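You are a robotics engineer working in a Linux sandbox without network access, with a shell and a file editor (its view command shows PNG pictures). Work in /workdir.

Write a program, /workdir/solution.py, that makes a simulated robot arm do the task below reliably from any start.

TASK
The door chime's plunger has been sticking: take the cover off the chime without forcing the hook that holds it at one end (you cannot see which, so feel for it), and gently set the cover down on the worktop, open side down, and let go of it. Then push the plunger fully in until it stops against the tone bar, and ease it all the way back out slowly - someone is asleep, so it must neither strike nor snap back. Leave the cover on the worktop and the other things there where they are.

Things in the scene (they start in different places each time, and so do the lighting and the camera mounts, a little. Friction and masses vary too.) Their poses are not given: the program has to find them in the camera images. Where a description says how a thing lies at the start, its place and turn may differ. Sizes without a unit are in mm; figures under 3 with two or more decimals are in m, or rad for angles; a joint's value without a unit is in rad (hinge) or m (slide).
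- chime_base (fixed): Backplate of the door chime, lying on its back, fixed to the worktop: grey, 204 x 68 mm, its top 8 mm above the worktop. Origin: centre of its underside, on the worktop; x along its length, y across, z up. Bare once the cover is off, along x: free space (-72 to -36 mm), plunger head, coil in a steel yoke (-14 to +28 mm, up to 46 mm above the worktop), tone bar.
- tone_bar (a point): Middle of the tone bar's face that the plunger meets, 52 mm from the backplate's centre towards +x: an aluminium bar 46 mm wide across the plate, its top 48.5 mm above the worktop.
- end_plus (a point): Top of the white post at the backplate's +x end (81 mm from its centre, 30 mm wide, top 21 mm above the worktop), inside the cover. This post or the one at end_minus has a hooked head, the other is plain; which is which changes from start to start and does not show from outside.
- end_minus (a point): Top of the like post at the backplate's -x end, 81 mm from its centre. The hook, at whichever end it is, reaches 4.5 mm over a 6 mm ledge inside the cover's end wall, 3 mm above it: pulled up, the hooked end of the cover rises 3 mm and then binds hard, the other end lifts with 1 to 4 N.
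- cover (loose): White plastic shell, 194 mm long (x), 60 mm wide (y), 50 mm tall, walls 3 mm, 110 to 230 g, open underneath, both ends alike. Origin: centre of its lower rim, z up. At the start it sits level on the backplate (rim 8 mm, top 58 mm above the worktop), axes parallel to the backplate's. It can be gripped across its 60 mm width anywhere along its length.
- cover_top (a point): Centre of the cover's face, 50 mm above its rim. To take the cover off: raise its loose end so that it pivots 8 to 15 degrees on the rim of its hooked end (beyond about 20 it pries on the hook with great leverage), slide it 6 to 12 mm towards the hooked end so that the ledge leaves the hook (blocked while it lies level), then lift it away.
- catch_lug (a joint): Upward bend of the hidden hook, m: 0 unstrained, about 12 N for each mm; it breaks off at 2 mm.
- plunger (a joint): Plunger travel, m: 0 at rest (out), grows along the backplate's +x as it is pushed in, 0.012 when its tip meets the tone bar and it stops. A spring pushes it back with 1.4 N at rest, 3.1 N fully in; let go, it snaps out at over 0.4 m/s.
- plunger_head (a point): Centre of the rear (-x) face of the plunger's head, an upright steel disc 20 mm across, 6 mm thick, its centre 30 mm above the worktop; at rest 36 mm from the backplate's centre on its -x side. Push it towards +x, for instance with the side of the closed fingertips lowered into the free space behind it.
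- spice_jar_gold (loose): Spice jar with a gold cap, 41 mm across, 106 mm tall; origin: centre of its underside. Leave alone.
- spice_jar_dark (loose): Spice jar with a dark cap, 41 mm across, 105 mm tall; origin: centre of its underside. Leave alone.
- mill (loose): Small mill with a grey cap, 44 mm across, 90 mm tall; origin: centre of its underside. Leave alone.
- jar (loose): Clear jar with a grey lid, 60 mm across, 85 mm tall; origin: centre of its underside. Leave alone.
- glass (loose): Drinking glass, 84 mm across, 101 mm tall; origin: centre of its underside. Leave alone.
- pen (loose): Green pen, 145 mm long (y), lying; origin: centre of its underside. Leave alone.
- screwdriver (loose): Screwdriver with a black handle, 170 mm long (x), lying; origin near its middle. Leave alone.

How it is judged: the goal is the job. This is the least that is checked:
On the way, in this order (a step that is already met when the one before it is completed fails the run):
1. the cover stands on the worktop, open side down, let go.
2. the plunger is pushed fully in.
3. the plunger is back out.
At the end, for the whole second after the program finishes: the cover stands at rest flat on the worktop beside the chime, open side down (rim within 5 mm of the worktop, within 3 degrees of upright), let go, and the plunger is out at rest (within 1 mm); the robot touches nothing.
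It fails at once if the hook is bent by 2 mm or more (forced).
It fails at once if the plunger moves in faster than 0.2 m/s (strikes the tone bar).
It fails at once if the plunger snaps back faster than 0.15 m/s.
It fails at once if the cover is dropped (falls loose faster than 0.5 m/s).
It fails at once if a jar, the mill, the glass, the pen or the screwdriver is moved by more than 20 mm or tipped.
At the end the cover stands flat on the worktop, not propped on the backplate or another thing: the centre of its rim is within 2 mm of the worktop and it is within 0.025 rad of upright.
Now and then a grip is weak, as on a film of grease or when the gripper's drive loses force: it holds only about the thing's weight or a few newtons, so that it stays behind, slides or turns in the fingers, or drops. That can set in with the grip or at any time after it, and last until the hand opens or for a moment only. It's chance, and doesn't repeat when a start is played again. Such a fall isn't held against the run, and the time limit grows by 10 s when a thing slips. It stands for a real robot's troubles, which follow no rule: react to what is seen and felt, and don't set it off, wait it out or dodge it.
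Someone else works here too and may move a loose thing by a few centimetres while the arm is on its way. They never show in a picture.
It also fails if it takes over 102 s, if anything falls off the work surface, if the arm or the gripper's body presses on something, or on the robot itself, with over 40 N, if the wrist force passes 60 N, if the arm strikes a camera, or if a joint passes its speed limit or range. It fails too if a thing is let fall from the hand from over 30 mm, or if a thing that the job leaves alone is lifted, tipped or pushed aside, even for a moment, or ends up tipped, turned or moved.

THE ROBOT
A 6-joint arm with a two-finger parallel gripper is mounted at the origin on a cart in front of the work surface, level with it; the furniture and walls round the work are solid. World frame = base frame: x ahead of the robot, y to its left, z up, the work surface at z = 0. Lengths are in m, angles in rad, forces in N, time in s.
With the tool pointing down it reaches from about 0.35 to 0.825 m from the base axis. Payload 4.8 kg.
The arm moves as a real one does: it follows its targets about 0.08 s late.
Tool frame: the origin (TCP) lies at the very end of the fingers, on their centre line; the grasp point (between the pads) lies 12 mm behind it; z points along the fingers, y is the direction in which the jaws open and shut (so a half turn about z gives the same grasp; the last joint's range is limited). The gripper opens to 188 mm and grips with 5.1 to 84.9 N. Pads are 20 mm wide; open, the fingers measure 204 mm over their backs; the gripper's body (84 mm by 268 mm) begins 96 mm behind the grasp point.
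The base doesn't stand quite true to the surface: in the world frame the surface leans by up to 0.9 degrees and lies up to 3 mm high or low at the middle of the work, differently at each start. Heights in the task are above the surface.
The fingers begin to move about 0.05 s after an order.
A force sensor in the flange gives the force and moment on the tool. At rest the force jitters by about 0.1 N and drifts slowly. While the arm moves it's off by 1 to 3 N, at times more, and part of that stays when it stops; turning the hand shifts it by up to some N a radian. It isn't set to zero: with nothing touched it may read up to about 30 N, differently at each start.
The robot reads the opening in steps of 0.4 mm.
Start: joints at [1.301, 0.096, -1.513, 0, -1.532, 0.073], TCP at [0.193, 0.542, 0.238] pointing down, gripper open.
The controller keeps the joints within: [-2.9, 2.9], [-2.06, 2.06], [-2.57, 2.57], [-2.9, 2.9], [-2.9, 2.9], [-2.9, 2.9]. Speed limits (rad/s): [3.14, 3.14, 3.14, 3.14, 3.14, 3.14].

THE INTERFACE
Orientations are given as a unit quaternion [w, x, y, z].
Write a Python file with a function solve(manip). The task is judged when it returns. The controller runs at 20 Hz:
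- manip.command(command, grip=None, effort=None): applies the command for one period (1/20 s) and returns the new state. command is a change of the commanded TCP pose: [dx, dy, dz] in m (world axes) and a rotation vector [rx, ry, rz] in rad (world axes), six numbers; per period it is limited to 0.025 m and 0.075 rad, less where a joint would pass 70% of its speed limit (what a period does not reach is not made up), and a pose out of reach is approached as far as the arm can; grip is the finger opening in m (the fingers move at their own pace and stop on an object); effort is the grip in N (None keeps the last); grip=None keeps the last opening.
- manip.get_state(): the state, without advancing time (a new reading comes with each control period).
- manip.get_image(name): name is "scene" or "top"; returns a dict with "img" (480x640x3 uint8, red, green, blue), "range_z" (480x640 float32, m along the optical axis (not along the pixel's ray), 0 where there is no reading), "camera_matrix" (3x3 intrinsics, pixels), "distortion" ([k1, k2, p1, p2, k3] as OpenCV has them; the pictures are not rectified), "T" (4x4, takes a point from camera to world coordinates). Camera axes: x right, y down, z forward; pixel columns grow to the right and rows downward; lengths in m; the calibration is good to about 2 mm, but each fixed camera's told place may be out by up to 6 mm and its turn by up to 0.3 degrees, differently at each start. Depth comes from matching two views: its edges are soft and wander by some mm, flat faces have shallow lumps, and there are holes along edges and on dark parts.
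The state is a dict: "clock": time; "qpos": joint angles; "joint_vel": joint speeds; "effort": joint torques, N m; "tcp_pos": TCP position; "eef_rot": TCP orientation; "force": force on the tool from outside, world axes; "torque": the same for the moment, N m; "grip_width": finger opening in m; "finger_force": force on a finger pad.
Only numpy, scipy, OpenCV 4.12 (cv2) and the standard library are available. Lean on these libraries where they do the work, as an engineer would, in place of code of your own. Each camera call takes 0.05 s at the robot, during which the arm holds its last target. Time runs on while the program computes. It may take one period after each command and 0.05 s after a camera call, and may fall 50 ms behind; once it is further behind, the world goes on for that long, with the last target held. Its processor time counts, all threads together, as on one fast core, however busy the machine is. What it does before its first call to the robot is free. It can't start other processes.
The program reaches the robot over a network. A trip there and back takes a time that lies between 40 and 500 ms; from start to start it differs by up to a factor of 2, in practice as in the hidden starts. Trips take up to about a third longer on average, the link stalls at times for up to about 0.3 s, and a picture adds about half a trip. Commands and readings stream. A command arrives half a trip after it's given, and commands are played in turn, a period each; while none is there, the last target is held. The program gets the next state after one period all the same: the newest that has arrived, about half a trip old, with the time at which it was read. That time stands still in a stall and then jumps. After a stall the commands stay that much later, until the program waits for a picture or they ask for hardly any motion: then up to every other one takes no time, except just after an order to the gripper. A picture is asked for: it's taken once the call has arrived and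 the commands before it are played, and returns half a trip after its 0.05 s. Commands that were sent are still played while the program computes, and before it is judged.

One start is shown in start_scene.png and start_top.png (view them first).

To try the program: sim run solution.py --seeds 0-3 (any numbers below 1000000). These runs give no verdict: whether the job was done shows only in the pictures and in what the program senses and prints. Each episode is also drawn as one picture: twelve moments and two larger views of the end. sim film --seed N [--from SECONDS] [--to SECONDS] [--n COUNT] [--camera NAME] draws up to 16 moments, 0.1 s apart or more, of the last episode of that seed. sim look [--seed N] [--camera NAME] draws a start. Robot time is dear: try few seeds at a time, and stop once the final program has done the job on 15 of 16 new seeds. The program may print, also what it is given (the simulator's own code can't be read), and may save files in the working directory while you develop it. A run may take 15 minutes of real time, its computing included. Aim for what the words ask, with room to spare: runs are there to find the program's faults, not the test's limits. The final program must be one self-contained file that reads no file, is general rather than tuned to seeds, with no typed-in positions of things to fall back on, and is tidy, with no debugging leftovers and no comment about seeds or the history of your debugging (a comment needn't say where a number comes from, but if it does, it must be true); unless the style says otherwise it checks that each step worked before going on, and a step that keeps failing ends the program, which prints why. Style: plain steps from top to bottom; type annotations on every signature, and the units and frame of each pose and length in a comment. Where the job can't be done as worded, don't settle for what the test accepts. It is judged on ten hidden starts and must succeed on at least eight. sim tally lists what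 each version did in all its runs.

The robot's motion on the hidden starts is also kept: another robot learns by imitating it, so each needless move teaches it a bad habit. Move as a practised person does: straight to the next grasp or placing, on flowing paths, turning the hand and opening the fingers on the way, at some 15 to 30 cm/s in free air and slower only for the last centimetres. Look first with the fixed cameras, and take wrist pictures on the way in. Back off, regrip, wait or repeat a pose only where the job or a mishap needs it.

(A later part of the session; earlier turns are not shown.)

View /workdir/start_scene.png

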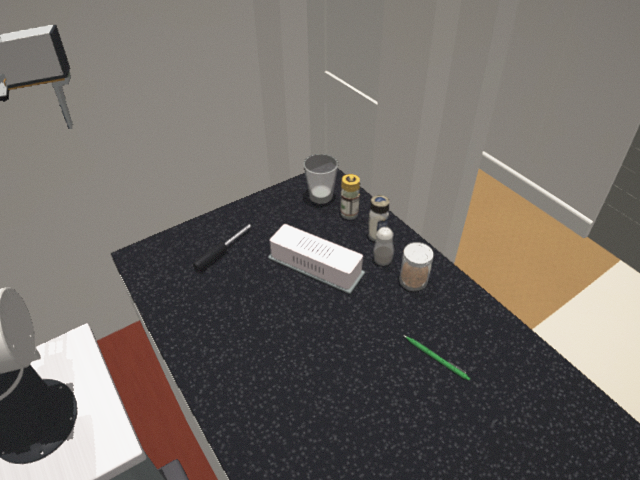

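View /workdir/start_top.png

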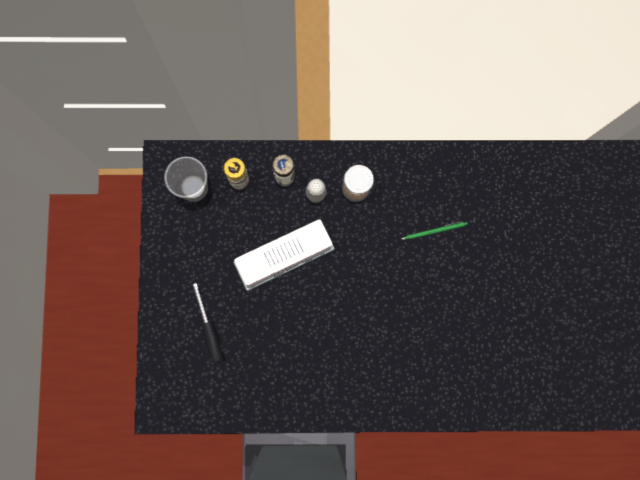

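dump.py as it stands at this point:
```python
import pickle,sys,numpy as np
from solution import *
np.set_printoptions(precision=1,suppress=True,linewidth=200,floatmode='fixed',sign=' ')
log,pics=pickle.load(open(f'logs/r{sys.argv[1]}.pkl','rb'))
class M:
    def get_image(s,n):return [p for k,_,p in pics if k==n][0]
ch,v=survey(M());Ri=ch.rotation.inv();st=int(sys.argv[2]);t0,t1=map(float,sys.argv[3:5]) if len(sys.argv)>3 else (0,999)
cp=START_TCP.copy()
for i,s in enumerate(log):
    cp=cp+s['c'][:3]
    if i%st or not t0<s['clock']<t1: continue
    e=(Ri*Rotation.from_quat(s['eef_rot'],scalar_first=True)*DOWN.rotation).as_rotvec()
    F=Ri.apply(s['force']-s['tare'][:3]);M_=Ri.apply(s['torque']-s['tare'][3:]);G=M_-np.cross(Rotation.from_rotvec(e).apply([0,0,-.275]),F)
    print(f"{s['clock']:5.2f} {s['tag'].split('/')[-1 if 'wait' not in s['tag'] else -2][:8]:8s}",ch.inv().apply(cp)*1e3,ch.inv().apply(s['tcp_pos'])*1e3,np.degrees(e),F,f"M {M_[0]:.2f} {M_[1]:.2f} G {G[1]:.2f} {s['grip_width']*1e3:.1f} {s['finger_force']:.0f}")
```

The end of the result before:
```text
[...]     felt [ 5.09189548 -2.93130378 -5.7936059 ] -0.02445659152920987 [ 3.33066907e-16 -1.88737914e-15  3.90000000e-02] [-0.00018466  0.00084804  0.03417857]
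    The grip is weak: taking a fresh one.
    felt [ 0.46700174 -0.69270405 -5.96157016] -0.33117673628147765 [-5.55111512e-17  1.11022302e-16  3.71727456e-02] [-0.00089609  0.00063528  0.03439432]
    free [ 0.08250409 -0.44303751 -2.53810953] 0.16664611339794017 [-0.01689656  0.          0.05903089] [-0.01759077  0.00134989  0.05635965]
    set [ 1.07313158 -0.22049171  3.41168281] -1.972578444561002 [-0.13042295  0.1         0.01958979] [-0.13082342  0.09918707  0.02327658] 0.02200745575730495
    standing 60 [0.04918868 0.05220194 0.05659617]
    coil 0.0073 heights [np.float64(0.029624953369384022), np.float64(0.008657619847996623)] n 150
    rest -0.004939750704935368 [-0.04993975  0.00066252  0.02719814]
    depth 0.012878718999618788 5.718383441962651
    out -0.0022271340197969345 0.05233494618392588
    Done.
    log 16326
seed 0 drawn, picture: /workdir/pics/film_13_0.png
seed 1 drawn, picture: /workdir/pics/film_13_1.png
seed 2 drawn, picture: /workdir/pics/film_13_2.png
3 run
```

```bash
cd /workdir; python3 dump.py 16326 2 4.5 17.5
```

```bash
cd /workdir; python3 dump.py 40839 2 4.5 30
```

View /workdir/pics/film_13_0.png

```text
 4.58 reach_fo [  0.0   0.0  30.0] [ 0.3 -0.4 41.1] [-0.0 -0.0  0.1] [ 0.3 -0.0  0.6] M -0.00 0.00 G 0.09 86.0 0
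 4.67 close_on [ 0.0 -0.0 30.0] [ 0.5 -0.2 36.3] [-0.0 -0.0  0.1] [-0.6 -0.3  0.7] M 0.01 0.01 G -0.16 86.0 0
 4.73 close_on [ 0.0 -0.0 30.0] [ 0.6 -0.1 34.1] [-0.0  0.0  0.1] [-0.2 -1.0  0.8] M 0.00 0.01 G -0.04 86.0 0
 4.73 close_on [ 0.0 -0.0 30.0] [ 0.6 -0.1 34.1] [-0.0  0.0  0.1] [-0.2 -1.0  0.8] M 0.00 0.01 G -0.04 86.0 0
 4.94 close_on [ 0.0 -0.0 30.0] [  1.1   0.3  30.6] [-0.0  0.0  0.2] [-0.5 -0.5  0.2] M 0.01 0.01 G -0.13 86.0 0
 5.08 close_on [ 0.0 -0.0 30.0] [  1.5   0.4  30.6] [-0.0 -0.0  0.2] [-0.3 -0.4  0.1] M 0.01 0.01 G -0.07 86.0 0
 5.17 close_on [ 0.0 -0.0 30.0] [  1.8   0.6  30.6] [-0.0 -0.0  0.2] [-0.1 -0.3  0.1] M 0.02 -0.02 G -0.04 73.0 0
 5.28 close_on [ 0.0 -0.0 30.0] [  1.1   0.2  30.6] [-0.0  0.0  0.2] [-1.0 -0.6 -0.6] M -0.06 0.04 G -0.23 60.0 12
 5.38 close_on [ 0.0 -0.0 30.0] [ 0.6 -0.2 30.6] [-0.0 -0.0  0.1] [ 0.1  0.5  0.5] M -0.02 -0.07 G -0.05 60.0 12
 5.47 feel_for [ 0.0 -0.0 30.3] [ 0.3 -0.4 30.6] [-0.0 -0.0  0.1] [ 0.2  0.7  0.2] M -0.02 -0.07 G -0.01 60.0 12
 5.57 feel_for [ 0.0 -0.1 31.0] [ 0.0 -0.5 30.6] [-0.0 -0.0  0.0] [ 0.6  0.9  0.1] M 0.01 -0.13 G 0.04 60.0 12
 5.67 feel_for [ 0.0 -0.1 32.0] [ 0.0 -0.5 30.6] [-0.0 -0.0  0.0] [ 0.5  0.8  0.1] M 0.00 -0.14 G 0.00 60.0 12
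 5.73 feel_for [ 0.0 -0.2 32.8] [ 0.1 -0.5 30.6] [-0.0 -0.0  0.0] [ 0.8  0.8  0.3] M -0.01 -0.15 G 0.06 60.0 12
 5.83 feel_for [ 0.0 -0.2 33.4] [ 0.0 -0.6 30.6] [-0.0 -0.0 -0.0] [ 0.9  0.8  0.4] M -0.03 -0.17 G 0.07 60.0 40
 5.97 feel_for [ 0.0 -0.2 33.8] [ 0.0 -0.6 30.6] [-0.0 -0.0 -0.0] [ 1.0  0.9  0.3] M -0.00 -0.21 G 0.07 60.0 40
 6.07 feel_for [ 0.0 -0.2 34.2] [ 0.0 -0.5 30.6] [-0.0 -0.0 -0.0] [ 1.5  0.5  0.0] M -0.11 -0.32 G 0.10 60.0 40
 6.17 feel_for [ 0.0 -0.2 34.6] [-0.0 -0.2 30.6] [ 0.0 -0.0 -0.1] [ 3.4 -0.5 -0.5] M -0.30 -0.73 G 0.21 60.0 40
 6.26 feel_for [ 0.0 -0.2 35.0] [  0.0   0.2  30.7] [ 0.1 -0.0 -0.3] [ 4.6 -1.4 -1.1] M -0.41 -1.09 G 0.17 60.0 40
 6.37 feel_for [ 0.0 -0.2 35.4] [-0.0  0.3 30.7] [ 0.1 -0.0 -0.3] [ 5.3 -2.4 -1.7] M -0.59 -1.28 G 0.19 60.0 40
 6.46 feel_for [ 0.0 -0.2 35.8] [-0.0  0.3 30.7] [ 0.1 -0.0 -0.2] [ 5.3 -2.4 -1.7] M -0.66 -1.31 G 0.16 60.0 40
 6.56 feel_for [ 0.0 -0.2 36.2] [-0.1  0.4 30.8] [ 0.1  0.0 -0.1] [ 5.3 -2.7 -2.5] M -0.63 -1.37 G 0.10 60.0 40
 6.67 feel_for [ 0.0 -0.2 36.6] [-0.1  0.5 30.9] [ 0.2  0.0  0.0] [ 5.6 -2.3 -3.1] M -0.65 -1.44 G 0.10 60.0 40
 6.77 feel_for [ 0.0 -0.2 37.0] [-0.1  0.6 31.0] [ 0.2  0.0  0.0] [ 6.0 -2.8 -3.5] M -0.68 -1.46 G 0.18 60.0 40
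 6.87 feel_for [ 0.0 -0.2 37.4] [-0.1  0.6 31.2] [ 0.2  0.0  0.1] [ 6.0 -2.9 -3.4] M -0.70 -1.49 G 0.16 60.0 40
 6.94 feel_for [ 0.0 -0.2 37.8] [-0.1  0.6 31.6] [ 0.2  0.0  0.1] [ 5.8 -2.6 -3.4] M -0.72 -1.39 G 0.20 60.0 40
 7.03 feel_for [-0.0 -0.2 38.2] [-0.1  0.6 32.0] [ 0.2  0.0  0.1] [ 5.8 -2.6 -3.6] M -0.74 -1.38 G 0.20 60.0 40
 7.16 feel_for [ 0.0 -0.2 38.6] [-0.1  0.6 32.5] [ 0.2  0.0  0.1] [ 5.4 -2.5 -3.4] M -0.73 -1.37 G 0.11 60.0 40
 7.25 feel_for [ 0.0 -0.2 38.9] [-0.1  0.6 32.9] [ 0.2  0.0  0.1] [ 5.2 -2.1 -3.6] M -0.74 -1.37 G 0.05 60.0 40
 7.37 feel_for [ 0.0 -0.2 39.0] [-0.1  0.6 33.4] [ 0.2  0.0  0.1] [ 5.5 -1.9 -3.5] M -0.74 -1.37 G 0.15 60.0 40
 7.47 feel_for [-0.0 -0.2 39.0] [-0.1  0.6 33.8] [ 0.2  0.0  0.1] [ 5.4 -2.2 -3.8] M -0.75 -1.36 G 0.13 60.0 40
 7.58 feel_for [ 0.0 -0.2 39.0] [-0.2  0.7 34.0] [ 0.2  0.0  0.1] [ 5.2 -2.7 -4.8] M -0.87 -1.40 G 0.04 60.0 40
 7.67 feel_for [-0.0 -0.2 39.0] [-0.2  0.7 34.2] [ 0.2  0.0  0.1] [ 4.8 -2.9 -5.6] M -0.94 -1.42 G -0.10 60.0 40
 7.78 feel_for [ 0.0 -0.2 39.0] [-0.2  0.7 34.2] [ 0.2  0.0  0.1] [ 5.1 -3.0 -5.8] M -0.96 -1.43 G -0.03 60.0 40
 7.88 feel_for [ 0.0 -0.2 39.0] [-0.2  0.7 34.2] [ 0.2  0.0  0.1] [ 4.8 -2.9 -5.8] M -0.96 -1.43 G -0.10 60.0 40
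 7.97 feel_for [ 0.0 -0.2 39.0] [-0.2  0.7 34.2] [ 0.2  0.0  0.1] [ 4.9 -2.9 -5.7] M -0.95 -1.43 G -0.08 60.0 40
 8.07 feel_for [ 0.0 -0.2 39.0] [-0.2  0.7 34.2] [ 0.2  0.0  0.1] [ 4.9 -2.8 -5.6] M -0.95 -1.43 G -0.08 60.0 40
 8.16 feel_for [ 0.0 -0.2 39.0] [-0.2  0.7 34.2] [ 0.2  0.0  0.1] [ 5.2 -2.9 -5.8] M -0.96 -1.43 G -0.01 60.0 40
 8.23 grip_and [ 0.0 -0.2 38.8] [-0.2  0.7 34.2] [ 0.2  0.0  0.1] [ 5.0 -2.9 -5.7] M -0.95 -1.43 G -0.05 60.0 40
 8.35 grip_and [ 0.0 -0.2 37.8] [-0.2  0.7 34.2] [ 0.2  0.0  0.1] [ 5.0 -3.0 -5.6] M -0.97 -1.43 G -0.04 60.0 40
 8.47 grip_and [ 0.0 -0.2 36.0] [-0.2  0.7 34.2] [ 0.2  0.0  0.1] [ 5.1 -3.0 -5.7] M -0.96 -1.42 G -0.03 60.0 40
 8.57 grip_and [ 0.0 -0.2 34.0] [-0.3  0.7 34.3] [ 0.2  0.0  0.1] [ 4.5 -2.7 -4.7] M -0.83 -1.23 G 0.01 60.0 12
 8.68 grip_and [ 0.0 -0.2 32.0] [-0.3  0.7 34.3] [ 0.2  0.0  0.1] [ 4.5 -2.8 -3.7] M -0.90 -1.19 G 0.06 60.0 12
 8.77 grip_and [ 0.0 -0.2 30.6] [-0.3  0.7 34.3] [ 0.2  0.0  0.1] [ 4.3 -2.6 -3.8] M -0.87 -1.20 G -0.03 60.0 12
 8.82 grip_and [ 0.0 -0.2 30.0] [-0.3  0.7 34.3] [ 0.2  0.0  0.1] [ 4.4 -2.9 -3.8] M -0.87 -1.20 G 0.01 60.0 12
 8.96 grip_and [ 0.0 -0.2 30.0] [-0.3  0.6 34.2] [ 0.2  0.0  0.1] [ 2.3  0.7 -1.8] M -0.02 -0.67 G -0.05 60.0 12
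 9.07 grip_and [ 0.0 -0.2 30.0] [-0.2 -0.5 34.0] [ 0.0 -0.0  0.0] [-0.2  0.7 -1.4] M -0.01 -0.01 G -0.06 60.0 12
 9.12 grip_and [ 0.0 -0.2 30.0] [-0.2 -0.9 33.3] [-0.0 -0.1 -0.0] [-0.4 -0.3 -1.7] M -0.03 -0.04 G -0.15 60.0 12
 9.28 grip_and [ 0.0 -0.2 30.0] [-0.2 -0.8 31.4] [-0.0 -0.1 -0.0] [ 0.4 -0.1 -2.2] M 0.00 -0.22 G -0.11 60.0 12
 9.38 grip_and [ 0.0 -0.2 30.0] [-0.4 -0.8 31.4] [-0.0 -0.0 -0.0] [-0.1  0.2  0.2] M -0.02 -0.01 G -0.03 73.0 0
 9.46 grip_and [ 0.0 -0.2 30.0] [-0.4 -0.9 31.2] [-0.0 -0.0 -0.0] [-0.5  0.0  0.4] M -0.02 0.03 G -0.10 83.7 0
 9.52 close_on [ 0.0 -0.2 30.0] [-0.3 -0.9 31.1] [-0.0 -0.0 -0.0] [-0.3  0.6  0.1] M 0.01 -0.03 G -0.12 85.2 0
 9.62 close_on [ 0.0 -0.2 30.0] [-0.4 -0.8 30.8] [ 0.0 -0.0 -0.1] [-0.3  0.6  0.0] M 0.01 -0.01 G -0.10 86.0 0
 9.78 close_on [ 0.0 -0.2 30.0] [-0.7 -0.7 30.5] [ 0.0  0.0 -0.0] [-0.5  0.2  0.2] M -0.02 0.01 G -0.12 86.0 0
 9.88 close_on [ 0.0 -0.2 30.0] [-0.7 -0.7 30.5] [ 0.0  0.0 -0.0] [-0.3  0.5  0.1] M -0.01 0.00 G -0.09 86.0 0
 9.97 close_on [ 0.0 -0.2 30.0] [-0.7 -0.7 30.5] [ 0.0  0.0 -0.0] [-0.3  0.2  0.2] M -0.01 -0.01 G -0.09 86.0 0
10.01 close_on [ 0.0 -0.2 30.0] [-0.7 -0.7 30.5] [ 0.0  0.0 -0.0] [-0.3  0.7  0.3] M 0.00 0.01 G -0.07 83.3 0
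10.15 close_on [ 0.0 -0.2 30.0] [-0.6 -0.8 30.4] [-0.0  0.0 -0.0] [-0.2  0.3 -0.2] M 0.01 0.00 G -0.04 60.0 12
10.27 close_on [ 0.0 -0.2 30.0] [-0.7 -0.8 30.4] [-0.0  0.0 -0.0] [-0.2  0.2 -0.1] M 0.01 -0.00 G -0.05 60.0 12
10.37 feel_for [ 0.0 -0.3 30.3] [-0.6 -0.8 30.4] [-0.0  0.0 -0.0] [ 0.2 -0.1 -0.2] M 0.01 -0.02 G 0.04 60.0 12
10.46 feel_for [ 0.0 -0.4 31.0] [-0.6 -0.8 30.5] [-0.0  0.0 -0.0] [ 0.1 -0.2 -0.3] M 0.02 -0.02 G 0.01 60.0 12
10.54 feel_for [ 0.0 -0.6 32.0] [-0.7 -0.8 30.4] [-0.0  0.0 -0.0] [ 0.1 -0.1 -0.3] M 0.01 -0.01 G 0.01 60.0 12
10.68 feel_for [ 0.0 -0.8 32.8] [-0.7 -0.8 30.4] [-0.0  0.0 -0.0] [ 0.2 -0.4 -0.3] M 0.00 -0.01 G 0.06 60.0 40
10.77 feel_for [-0.0 -0.8 33.4] [-0.6 -0.8 30.4] [-0.0  0.0 -0.0] [-0.0 -0.3 -0.3] M 0.01 -0.01 G -0.02 60.0 40
10.88 feel_for [ 0.0 -0.8 33.8] [-0.7 -0.8 30.4] [-0.0  0.0 -0.0] [ 0.0 -0.3 -0.4] M -0.00 -0.02 G -0.02 60.0 40
10.97 feel_for [ 0.0 -0.8 34.2] [-0.7 -0.5 30.5] [ 0.1  0.0 -0.0] [ 1.5 -0.9 -0.7] M -0.18 -0.33 G 0.08 60.0 40
11.03 feel_for [ 0.0 -0.8 34.6] [-0.7 -0.2 30.5] [ 0.1  0.0 -0.1] [ 2.1 -1.2 -0.9] M -0.24 -0.54 G 0.03 60.0 40
11.11 feel_for [ 0.0 -0.8 35.0] [-0.7  0.2 30.6] [ 0.2  0.1 -0.3] [ 3.3 -0.4 -2.5] M -0.12 -0.81 G 0.11 60.0 40
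11.28 feel_for [-0.0 -0.8 35.4] [-0.8  0.1 31.7] [ 0.2  0.1  0.1] [ 3.1 -0.2 -2.0] M -0.04 -0.65 G 0.21 60.0 40
11.33 feel_for [ 0.0 -0.8 35.8] [-0.8  0.1 32.0] [ 0.2  0.1  0.1] [ 2.6 -0.0 -2.6] M -0.01 -0.63 G 0.08 60.0 40
11.44 feel_for [ 0.0 -0.8 36.2] [-0.7  0.1 32.6] [ 0.2  0.1  0.1] [ 2.0 -0.1 -2.7] M 0.03 -0.54 G 0.01 60.0 40
11.57 feel_for [ 0.0 -0.8 36.6] [-0.8 -0.2 33.9] [ 0.2  0.1  0.1] [ 0.8 -0.6 -4.9] M -0.05 -0.40 G -0.19 60.0 40
11.65 feel_for [ 0.0 -0.8 37.0] [-0.9 -0.2 34.2] [ 0.2  0.1  0.1] [ 0.4 -0.5 -6.0] M -0.09 -0.45 G -0.34 60.0 40
11.74 free_cov [-0.1 -0.8 37.3] [-0.9 -0.2 34.6] [ 0.1  0.1  0.0] [ 0.2 -0.6 -7.4] M -0.13 -0.44 G -0.38 60.0 40
11.88 free_cov [-0.4 -0.8 37.9] [-1.1 -0.2 35.2] [ 0.1  0.1  0.0] [-0.5 -1.1 -8.9] M -0.13 -0.34 G -0.47 60.0 40
11.97 free_cov [-0.9 -0.8 38.9] [-1.3 -0.4 36.0] [ 0.1  0.1 -0.0] [-0.6 -0.5 -8.6] M 0.06 -0.33 G -0.48 60.0 40
12.07 free_cov [-1.7 -0.8 40.3] [-1.6 -0.6 36.7] [ 0.1  0.1 -0.1] [-0.9 -0.3 -9.3] M 0.10 -0.29 G -0.54 60.0 40
12.17 free_cov [-2.6 -0.8 41.9] [-1.9 -1.0 37.8] [ 0.1  0.1 -0.4] [ -0.5  -0.2 -10.4] M 0.05 -0.22 G -0.34 60.0 40
12.27 free_cov [-3.4 -0.8 43.5] [-2.0 -0.7 40.3] [ 0.2 -0.4 -0.1] [-1.9 -1.0 -9.6] M -0.01 -0.13 G -0.67 60.0 40
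12.37 free_cov [-4.3 -0.8 45.1] [-1.6 -1.3 42.0] [ 0.1 -1.3 -0.2] [-0.5  0.9 -8.1] M 0.25 -0.12 G -0.29 60.0 40
12.47 free_cov [-5.1 -0.8 46.7] [-1.4 -1.6 43.5] [-0.0 -2.6 -0.0] [-0.8  0.3 -5.8] M 0.20 -0.05 G -0.35 60.0 40
12.57 free_cov [-6.2 -0.8 47.9] [-1.7 -1.7 44.9] [-0.1 -3.8  0.1] [ 0.0 -0.1 -4.7] M 0.14 0.03 G -0.05 60.0 40
12.68 free_cov [-7.5 -0.8 48.7] [-2.6 -2.0 46.4] [-0.2 -5.1  0.1] [-0.1 -0.1 -1.9] M -0.00 0.11 G 0.03 60.0 40
12.77 free_cov [-9.1 -0.8 49.0] [-3.9 -2.0 47.5] [-0.1 -6.2  0.1] [ 0.6 -0.4 -2.1] M 0.01 0.17 G 0.27 60.0 40
12.88 free_cov [-10.9  -0.8  49.0] [-5.3 -1.9 48.5] [-0.1 -7.4  0.0] [ 1.1  0.5 -0.2] M 0.07 0.22 G 0.51 60.0 40
12.96 free_cov [-12.7  -0.8  49.0] [-6.2 -2.0 49.6] [-0.1 -8.1  0.0] [ 0.7 -0.8  0.7] M 0.09 0.24 G 0.46 60.0 40
13.06 free_cov [-14.5  -0.8  49.1] [-7.5 -2.1 50.4] [-0.1 -8.7  0.0] [ 1.2 -0.6  1.7] M 0.08 0.24 G 0.64 60.0 40
13.15 free_cov [-15.8  -0.8  49.6] [-8.9 -2.2 50.7] [-0.1 -9.0  0.0] [ 1.2 -0.6  3.2] M 0.06 0.23 G 0.70 60.0 40
13.26 free_cov [-16.6  -0.8  50.5] [-10.7  -2.1  50.6] [-0.1 -9.0  0.0] [ 2.3  0.2  4.4] M 0.07 0.21 G 1.02 60.0 40
13.37 free_cov [-16.9  -0.8  52.1] [-12.9  -1.9  50.3] [-0.1 -9.0  0.1] [ 0.5 -0.6  3.7] M 0.03 0.55 G 0.84 60.0 40
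13.47 free_cov [-16.9  -0.8  53.9] [-15.2  -1.8  49.8] [-0.1 -9.0  0.0] [ 0.4 -0.6  2.8] M 0.02 0.45 G 0.70 60.0 40
13.57 free_cov [-16.9  -0.8  55.7] [-16.4  -1.7  49.7] [-0.1 -9.0 -0.0] [ 0.1 -0.1  1.3] M 0.06 0.43 G 0.52 60.0 40
13.62 free_cov [-16.9  -0.8  57.3] [-16.8  -1.8  49.9] [-0.1 -9.0 -0.0] [ 0.1 -0.6  0.4] M 0.00 0.40 G 0.44 60.0 40
13.71 free_cov [-16.9  -0.8  58.4] [-17.2  -1.2  50.4] [-0.0 -9.0  0.2] [-0.1 -0.3 -2.4] M -0.00 0.27 G 0.15 60.0 40
13.88 free_cov [-16.9  -0.8  58.9] [-17.9   0.5  52.1] [ 0.2 -8.9  0.1] [ 0.2 -0.5 -2.8] M 0.01 0.25 G 0.19 60.0 40
13.97 free_cov [-16.9  -0.8  59.0] [-18.1   1.3  53.2] [ 0.3 -8.9  0.1] [ 0.4 -0.3 -2.5] M 0.01 0.26 G 0.26 60.0 40
14.05 free_cov [-16.9  -0.8  59.0] [-18.0   1.2  54.9] [ 0.3 -8.9  0.0] [ 0.4 -0.3 -2.5] M 0.02 0.26 G 0.24 60.0 40
14.17 set_cove [-16.9  -0.8  59.6] [-17.3   0.1  57.5] [ 0.1 -9.0  0.0] [ 0.5 -1.3 -1.8] M 0.00 0.24 G 0.30 60.0 40
14.28 set_cove [-16.9  -0.8  62.7] [-17.0  -0.4  58.7] [ 0.1 -9.0 -0.0] [ 0.1 -0.3 -2.7] M 0.01 0.25 G 0.17 60.0 40
14.33 set_cove [-16.9  -0.8  68.2] [-16.9  -0.6  59.0] [ 0.1 -9.0 -0.0] [ 0.7 -0.2 -2.4] M -0.00 0.26 G 0.35 60.0 40
14.41 set_cove [-16.9  -0.8  76.1] [-16.9  -0.7  59.1] [ 0.1 -9.0 -0.0] [ 0.3 -0.4 -2.4] M 0.01 0.26 G 0.24 60.0 40
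14.57 set_cove [-18.2   0.3  85.7] [-18.6  -1.5  60.4] [ 0.0 -8.7 -0.2] [ 0.3  0.6 -2.7] M -0.00 0.29 G 0.25 60.0 18
14.62 set_cove [-23.1   4.6  93.4] [-19.6  -2.1  61.7] [ 0.0 -8.4 -0.3] [ 0.5  0.3 -2.6] M 0.01 0.27 G 0.30 60.0 18
14.78 set_cove [-31.7  12.2  98.7] [-22.8  -4.6  72.0] [-0.2 -6.3 -0.6] [-1.9 -0.4 -2.5] M -0.12 0.47 G -0.12 60.0 18
14.88 set_cove [-43.9  23.0 101.5] [-20.4  -4.0  81.5] [-0.3 -4.4 -0.5] [ 0.1 -0.4 -2.7] M 0.01 0.10 G 0.08 60.0 18
14.93 set_cove [-59.7  36.9 102.0] [-20.1  -3.1  87.2] [-0.3 -3.1 -0.4] [ 0.1  0.2 -2.8] M -0.02 0.06 G 0.03 60.0 18
15.01 set_cove [-76.2  51.4 102.0] [-20.2  -0.4  93.0] [-0.3 -1.4 -0.1] [-0.4 -0.3  0.4] M -0.04 0.03 G -0.06 60.0 18
15.17 set_cove [-92.7  66.0 102.0] [-29.7   7.7 102.1] [-0.6  0.8  0.0] [ 1.8 -0.6 -1.2] M -0.13 -0.17 G 0.34 60.0 18
15.22 set_cove [-107.5   79.0  100.6] [-36.9  14.8 103.3] [-0.5  1.3  0.0] [ 1.1 -1.1 -1.8] M 0.01 -0.01 G 0.30 60.0 18
15.37 set_cove [-118.6   88.8   96.0] [-56.9  35.1 104.7] [-0.4  1.8  0.1] [ 1.5  0.6 -1.0] M 0.01 -0.05 G 0.36 60.0 18
15.45 set_cove [-126.1   95.4   88.3] [-70.9  47.9 104.9] [-0.3  1.9  0.2] [ 0.1 -0.2 -1.0] M 0.02 -0.07 G -0.03 60.0 18
15.54 set_cove [-129.9   98.7   77.5] [-86.2  61.3 105.0] [-0.3  1.9  0.2] [-0.3  0.4 -2.4] M 0.03 -0.03 G -0.09 60.0 18
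15.68 set_cove [-130.4   99.2   64.0] [-106.4   80.1  103.8] [ 0.2  2.1  0.1] [-0.1  2.9 -0.5] M 0.49 0.18 G 0.15 60.0 18
15.74 set_cove [-130.4   99.2   51.8] [-113.0   85.4  101.3] [-0.0  2.0  0.2] [ 0.8 -0.4 -0.8] M -0.02 -0.03 G 0.20 60.0 18
15.87 set_cove [-130.4   99.2   42.1] [-123.6   95.1   92.7] [ 0.1  2.1  0.1] [-0.2  1.5 -0.3] M 0.17 0.06 G -0.01 60.0 18
15.97 set_cove [-130.4   99.2   34.8] [-128.1   98.3   80.5] [-0.0  2.0  0.1] [ 0.1 -1.4 -2.7] M 0.00 -0.04 G 0.03 60.0 18
16.06 set_cove [-130.4   99.2   30.1] [-128.9   97.9   70.6] [-0.3  1.9  0.1] [ 0.8 -0.2 -1.0] M -0.01 -0.05 G 0.18 60.0 18
16.14 set_cove [-130.4   99.2   27.7] [-128.7   96.6   59.1] [-0.4  1.8  0.1] [-0.1  0.9 -2.5] M 0.01 -0.07 G -0.07 60.0 18
16.27 set_cove [-130.4   99.2   25.9] [-129.4   97.0   44.1] [-0.3  1.8  0.1] [-0.1 -0.5 -2.5] M 0.02 -0.06 G -0.08 60.0 18
16.38 set_cove [-130.4   99.2   24.6] [-130.0   97.8   36.2] [-0.2  1.9  0.0] [ 0.1 -0.6 -2.2] M 0.01 -0.06 G -0.01 60.0 18
16.45 set_cove [-130.4   99.2   23.8] [-130.4   98.0   32.1] [-0.1  2.0  0.0] [ 0.4 -0.3 -2.9] M 0.00 -0.05 G 0.10 60.0 18
16.57 set_cove [-130.4   99.2   23.3] [-130.5   98.1   28.7] [-0.1  2.0  0.0] [ 0.1 -0.6 -1.7] M -0.00 -0.07 G -0.03 60.0 18
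16.68 set_cove [-130.4   99.2   22.8] [-130.6   98.3   26.6] [-0.1  2.0  0.0] [ 0.1  0.0 -2.2] M 0.01 -0.07 G -0.02 60.0 18
16.76 set_cove [-130.4   99.2   22.3] [-130.7   98.4   25.4] [-0.0  2.0 -0.0] [-0.4 -0.0 -1.6] M 0.02 -0.04 G -0.12 60.0 18
16.79 set_cove [-130.4   99.2   21.8] [-130.7   98.4   25.2] [-0.0  2.0 -0.0] [ 0.2 -0.2 -0.5] M 0.07 0.04 G 0.09 60.0 18
16.97 set_cove [-130.4   99.2   21.3] [-130.7   98.1   24.5] [-0.1  2.0 -0.2] [ 0.7 -0.7  0.9] M 0.04 0.04 G 0.21 60.0 18
17.07 set_cove [-130.4   99.2   20.8] [-130.8   98.3   23.8] [-0.1  2.0 -0.1] [ 0.9 -0.7  0.7] M 0.04 0.06 G 0.30 60.0 18
17.16 set_cove [-130.4   99.2   20.3] [-130.8   98.3   23.5] [-0.0  2.0 -0.1] [ 0.9 -0.1  1.0] M 0.06 0.02 G 0.26 60.0 18
17.27 set_cove [-130.4   99.2   19.8] [-130.8   98.4   23.3] [-0.0  2.0 -0.1] [ 1.1 -0.2  3.4] M 0.14 0.02 G 0.29 60.0 18
17.35 take_cov [-130.4   99.2   19.6] [-130.8   98.4   23.3] [-0.0  2.1 -0.1] [ 1.6 -0.3  5.8] M 0.19 -0.04 G 0.34 60.0 18
```

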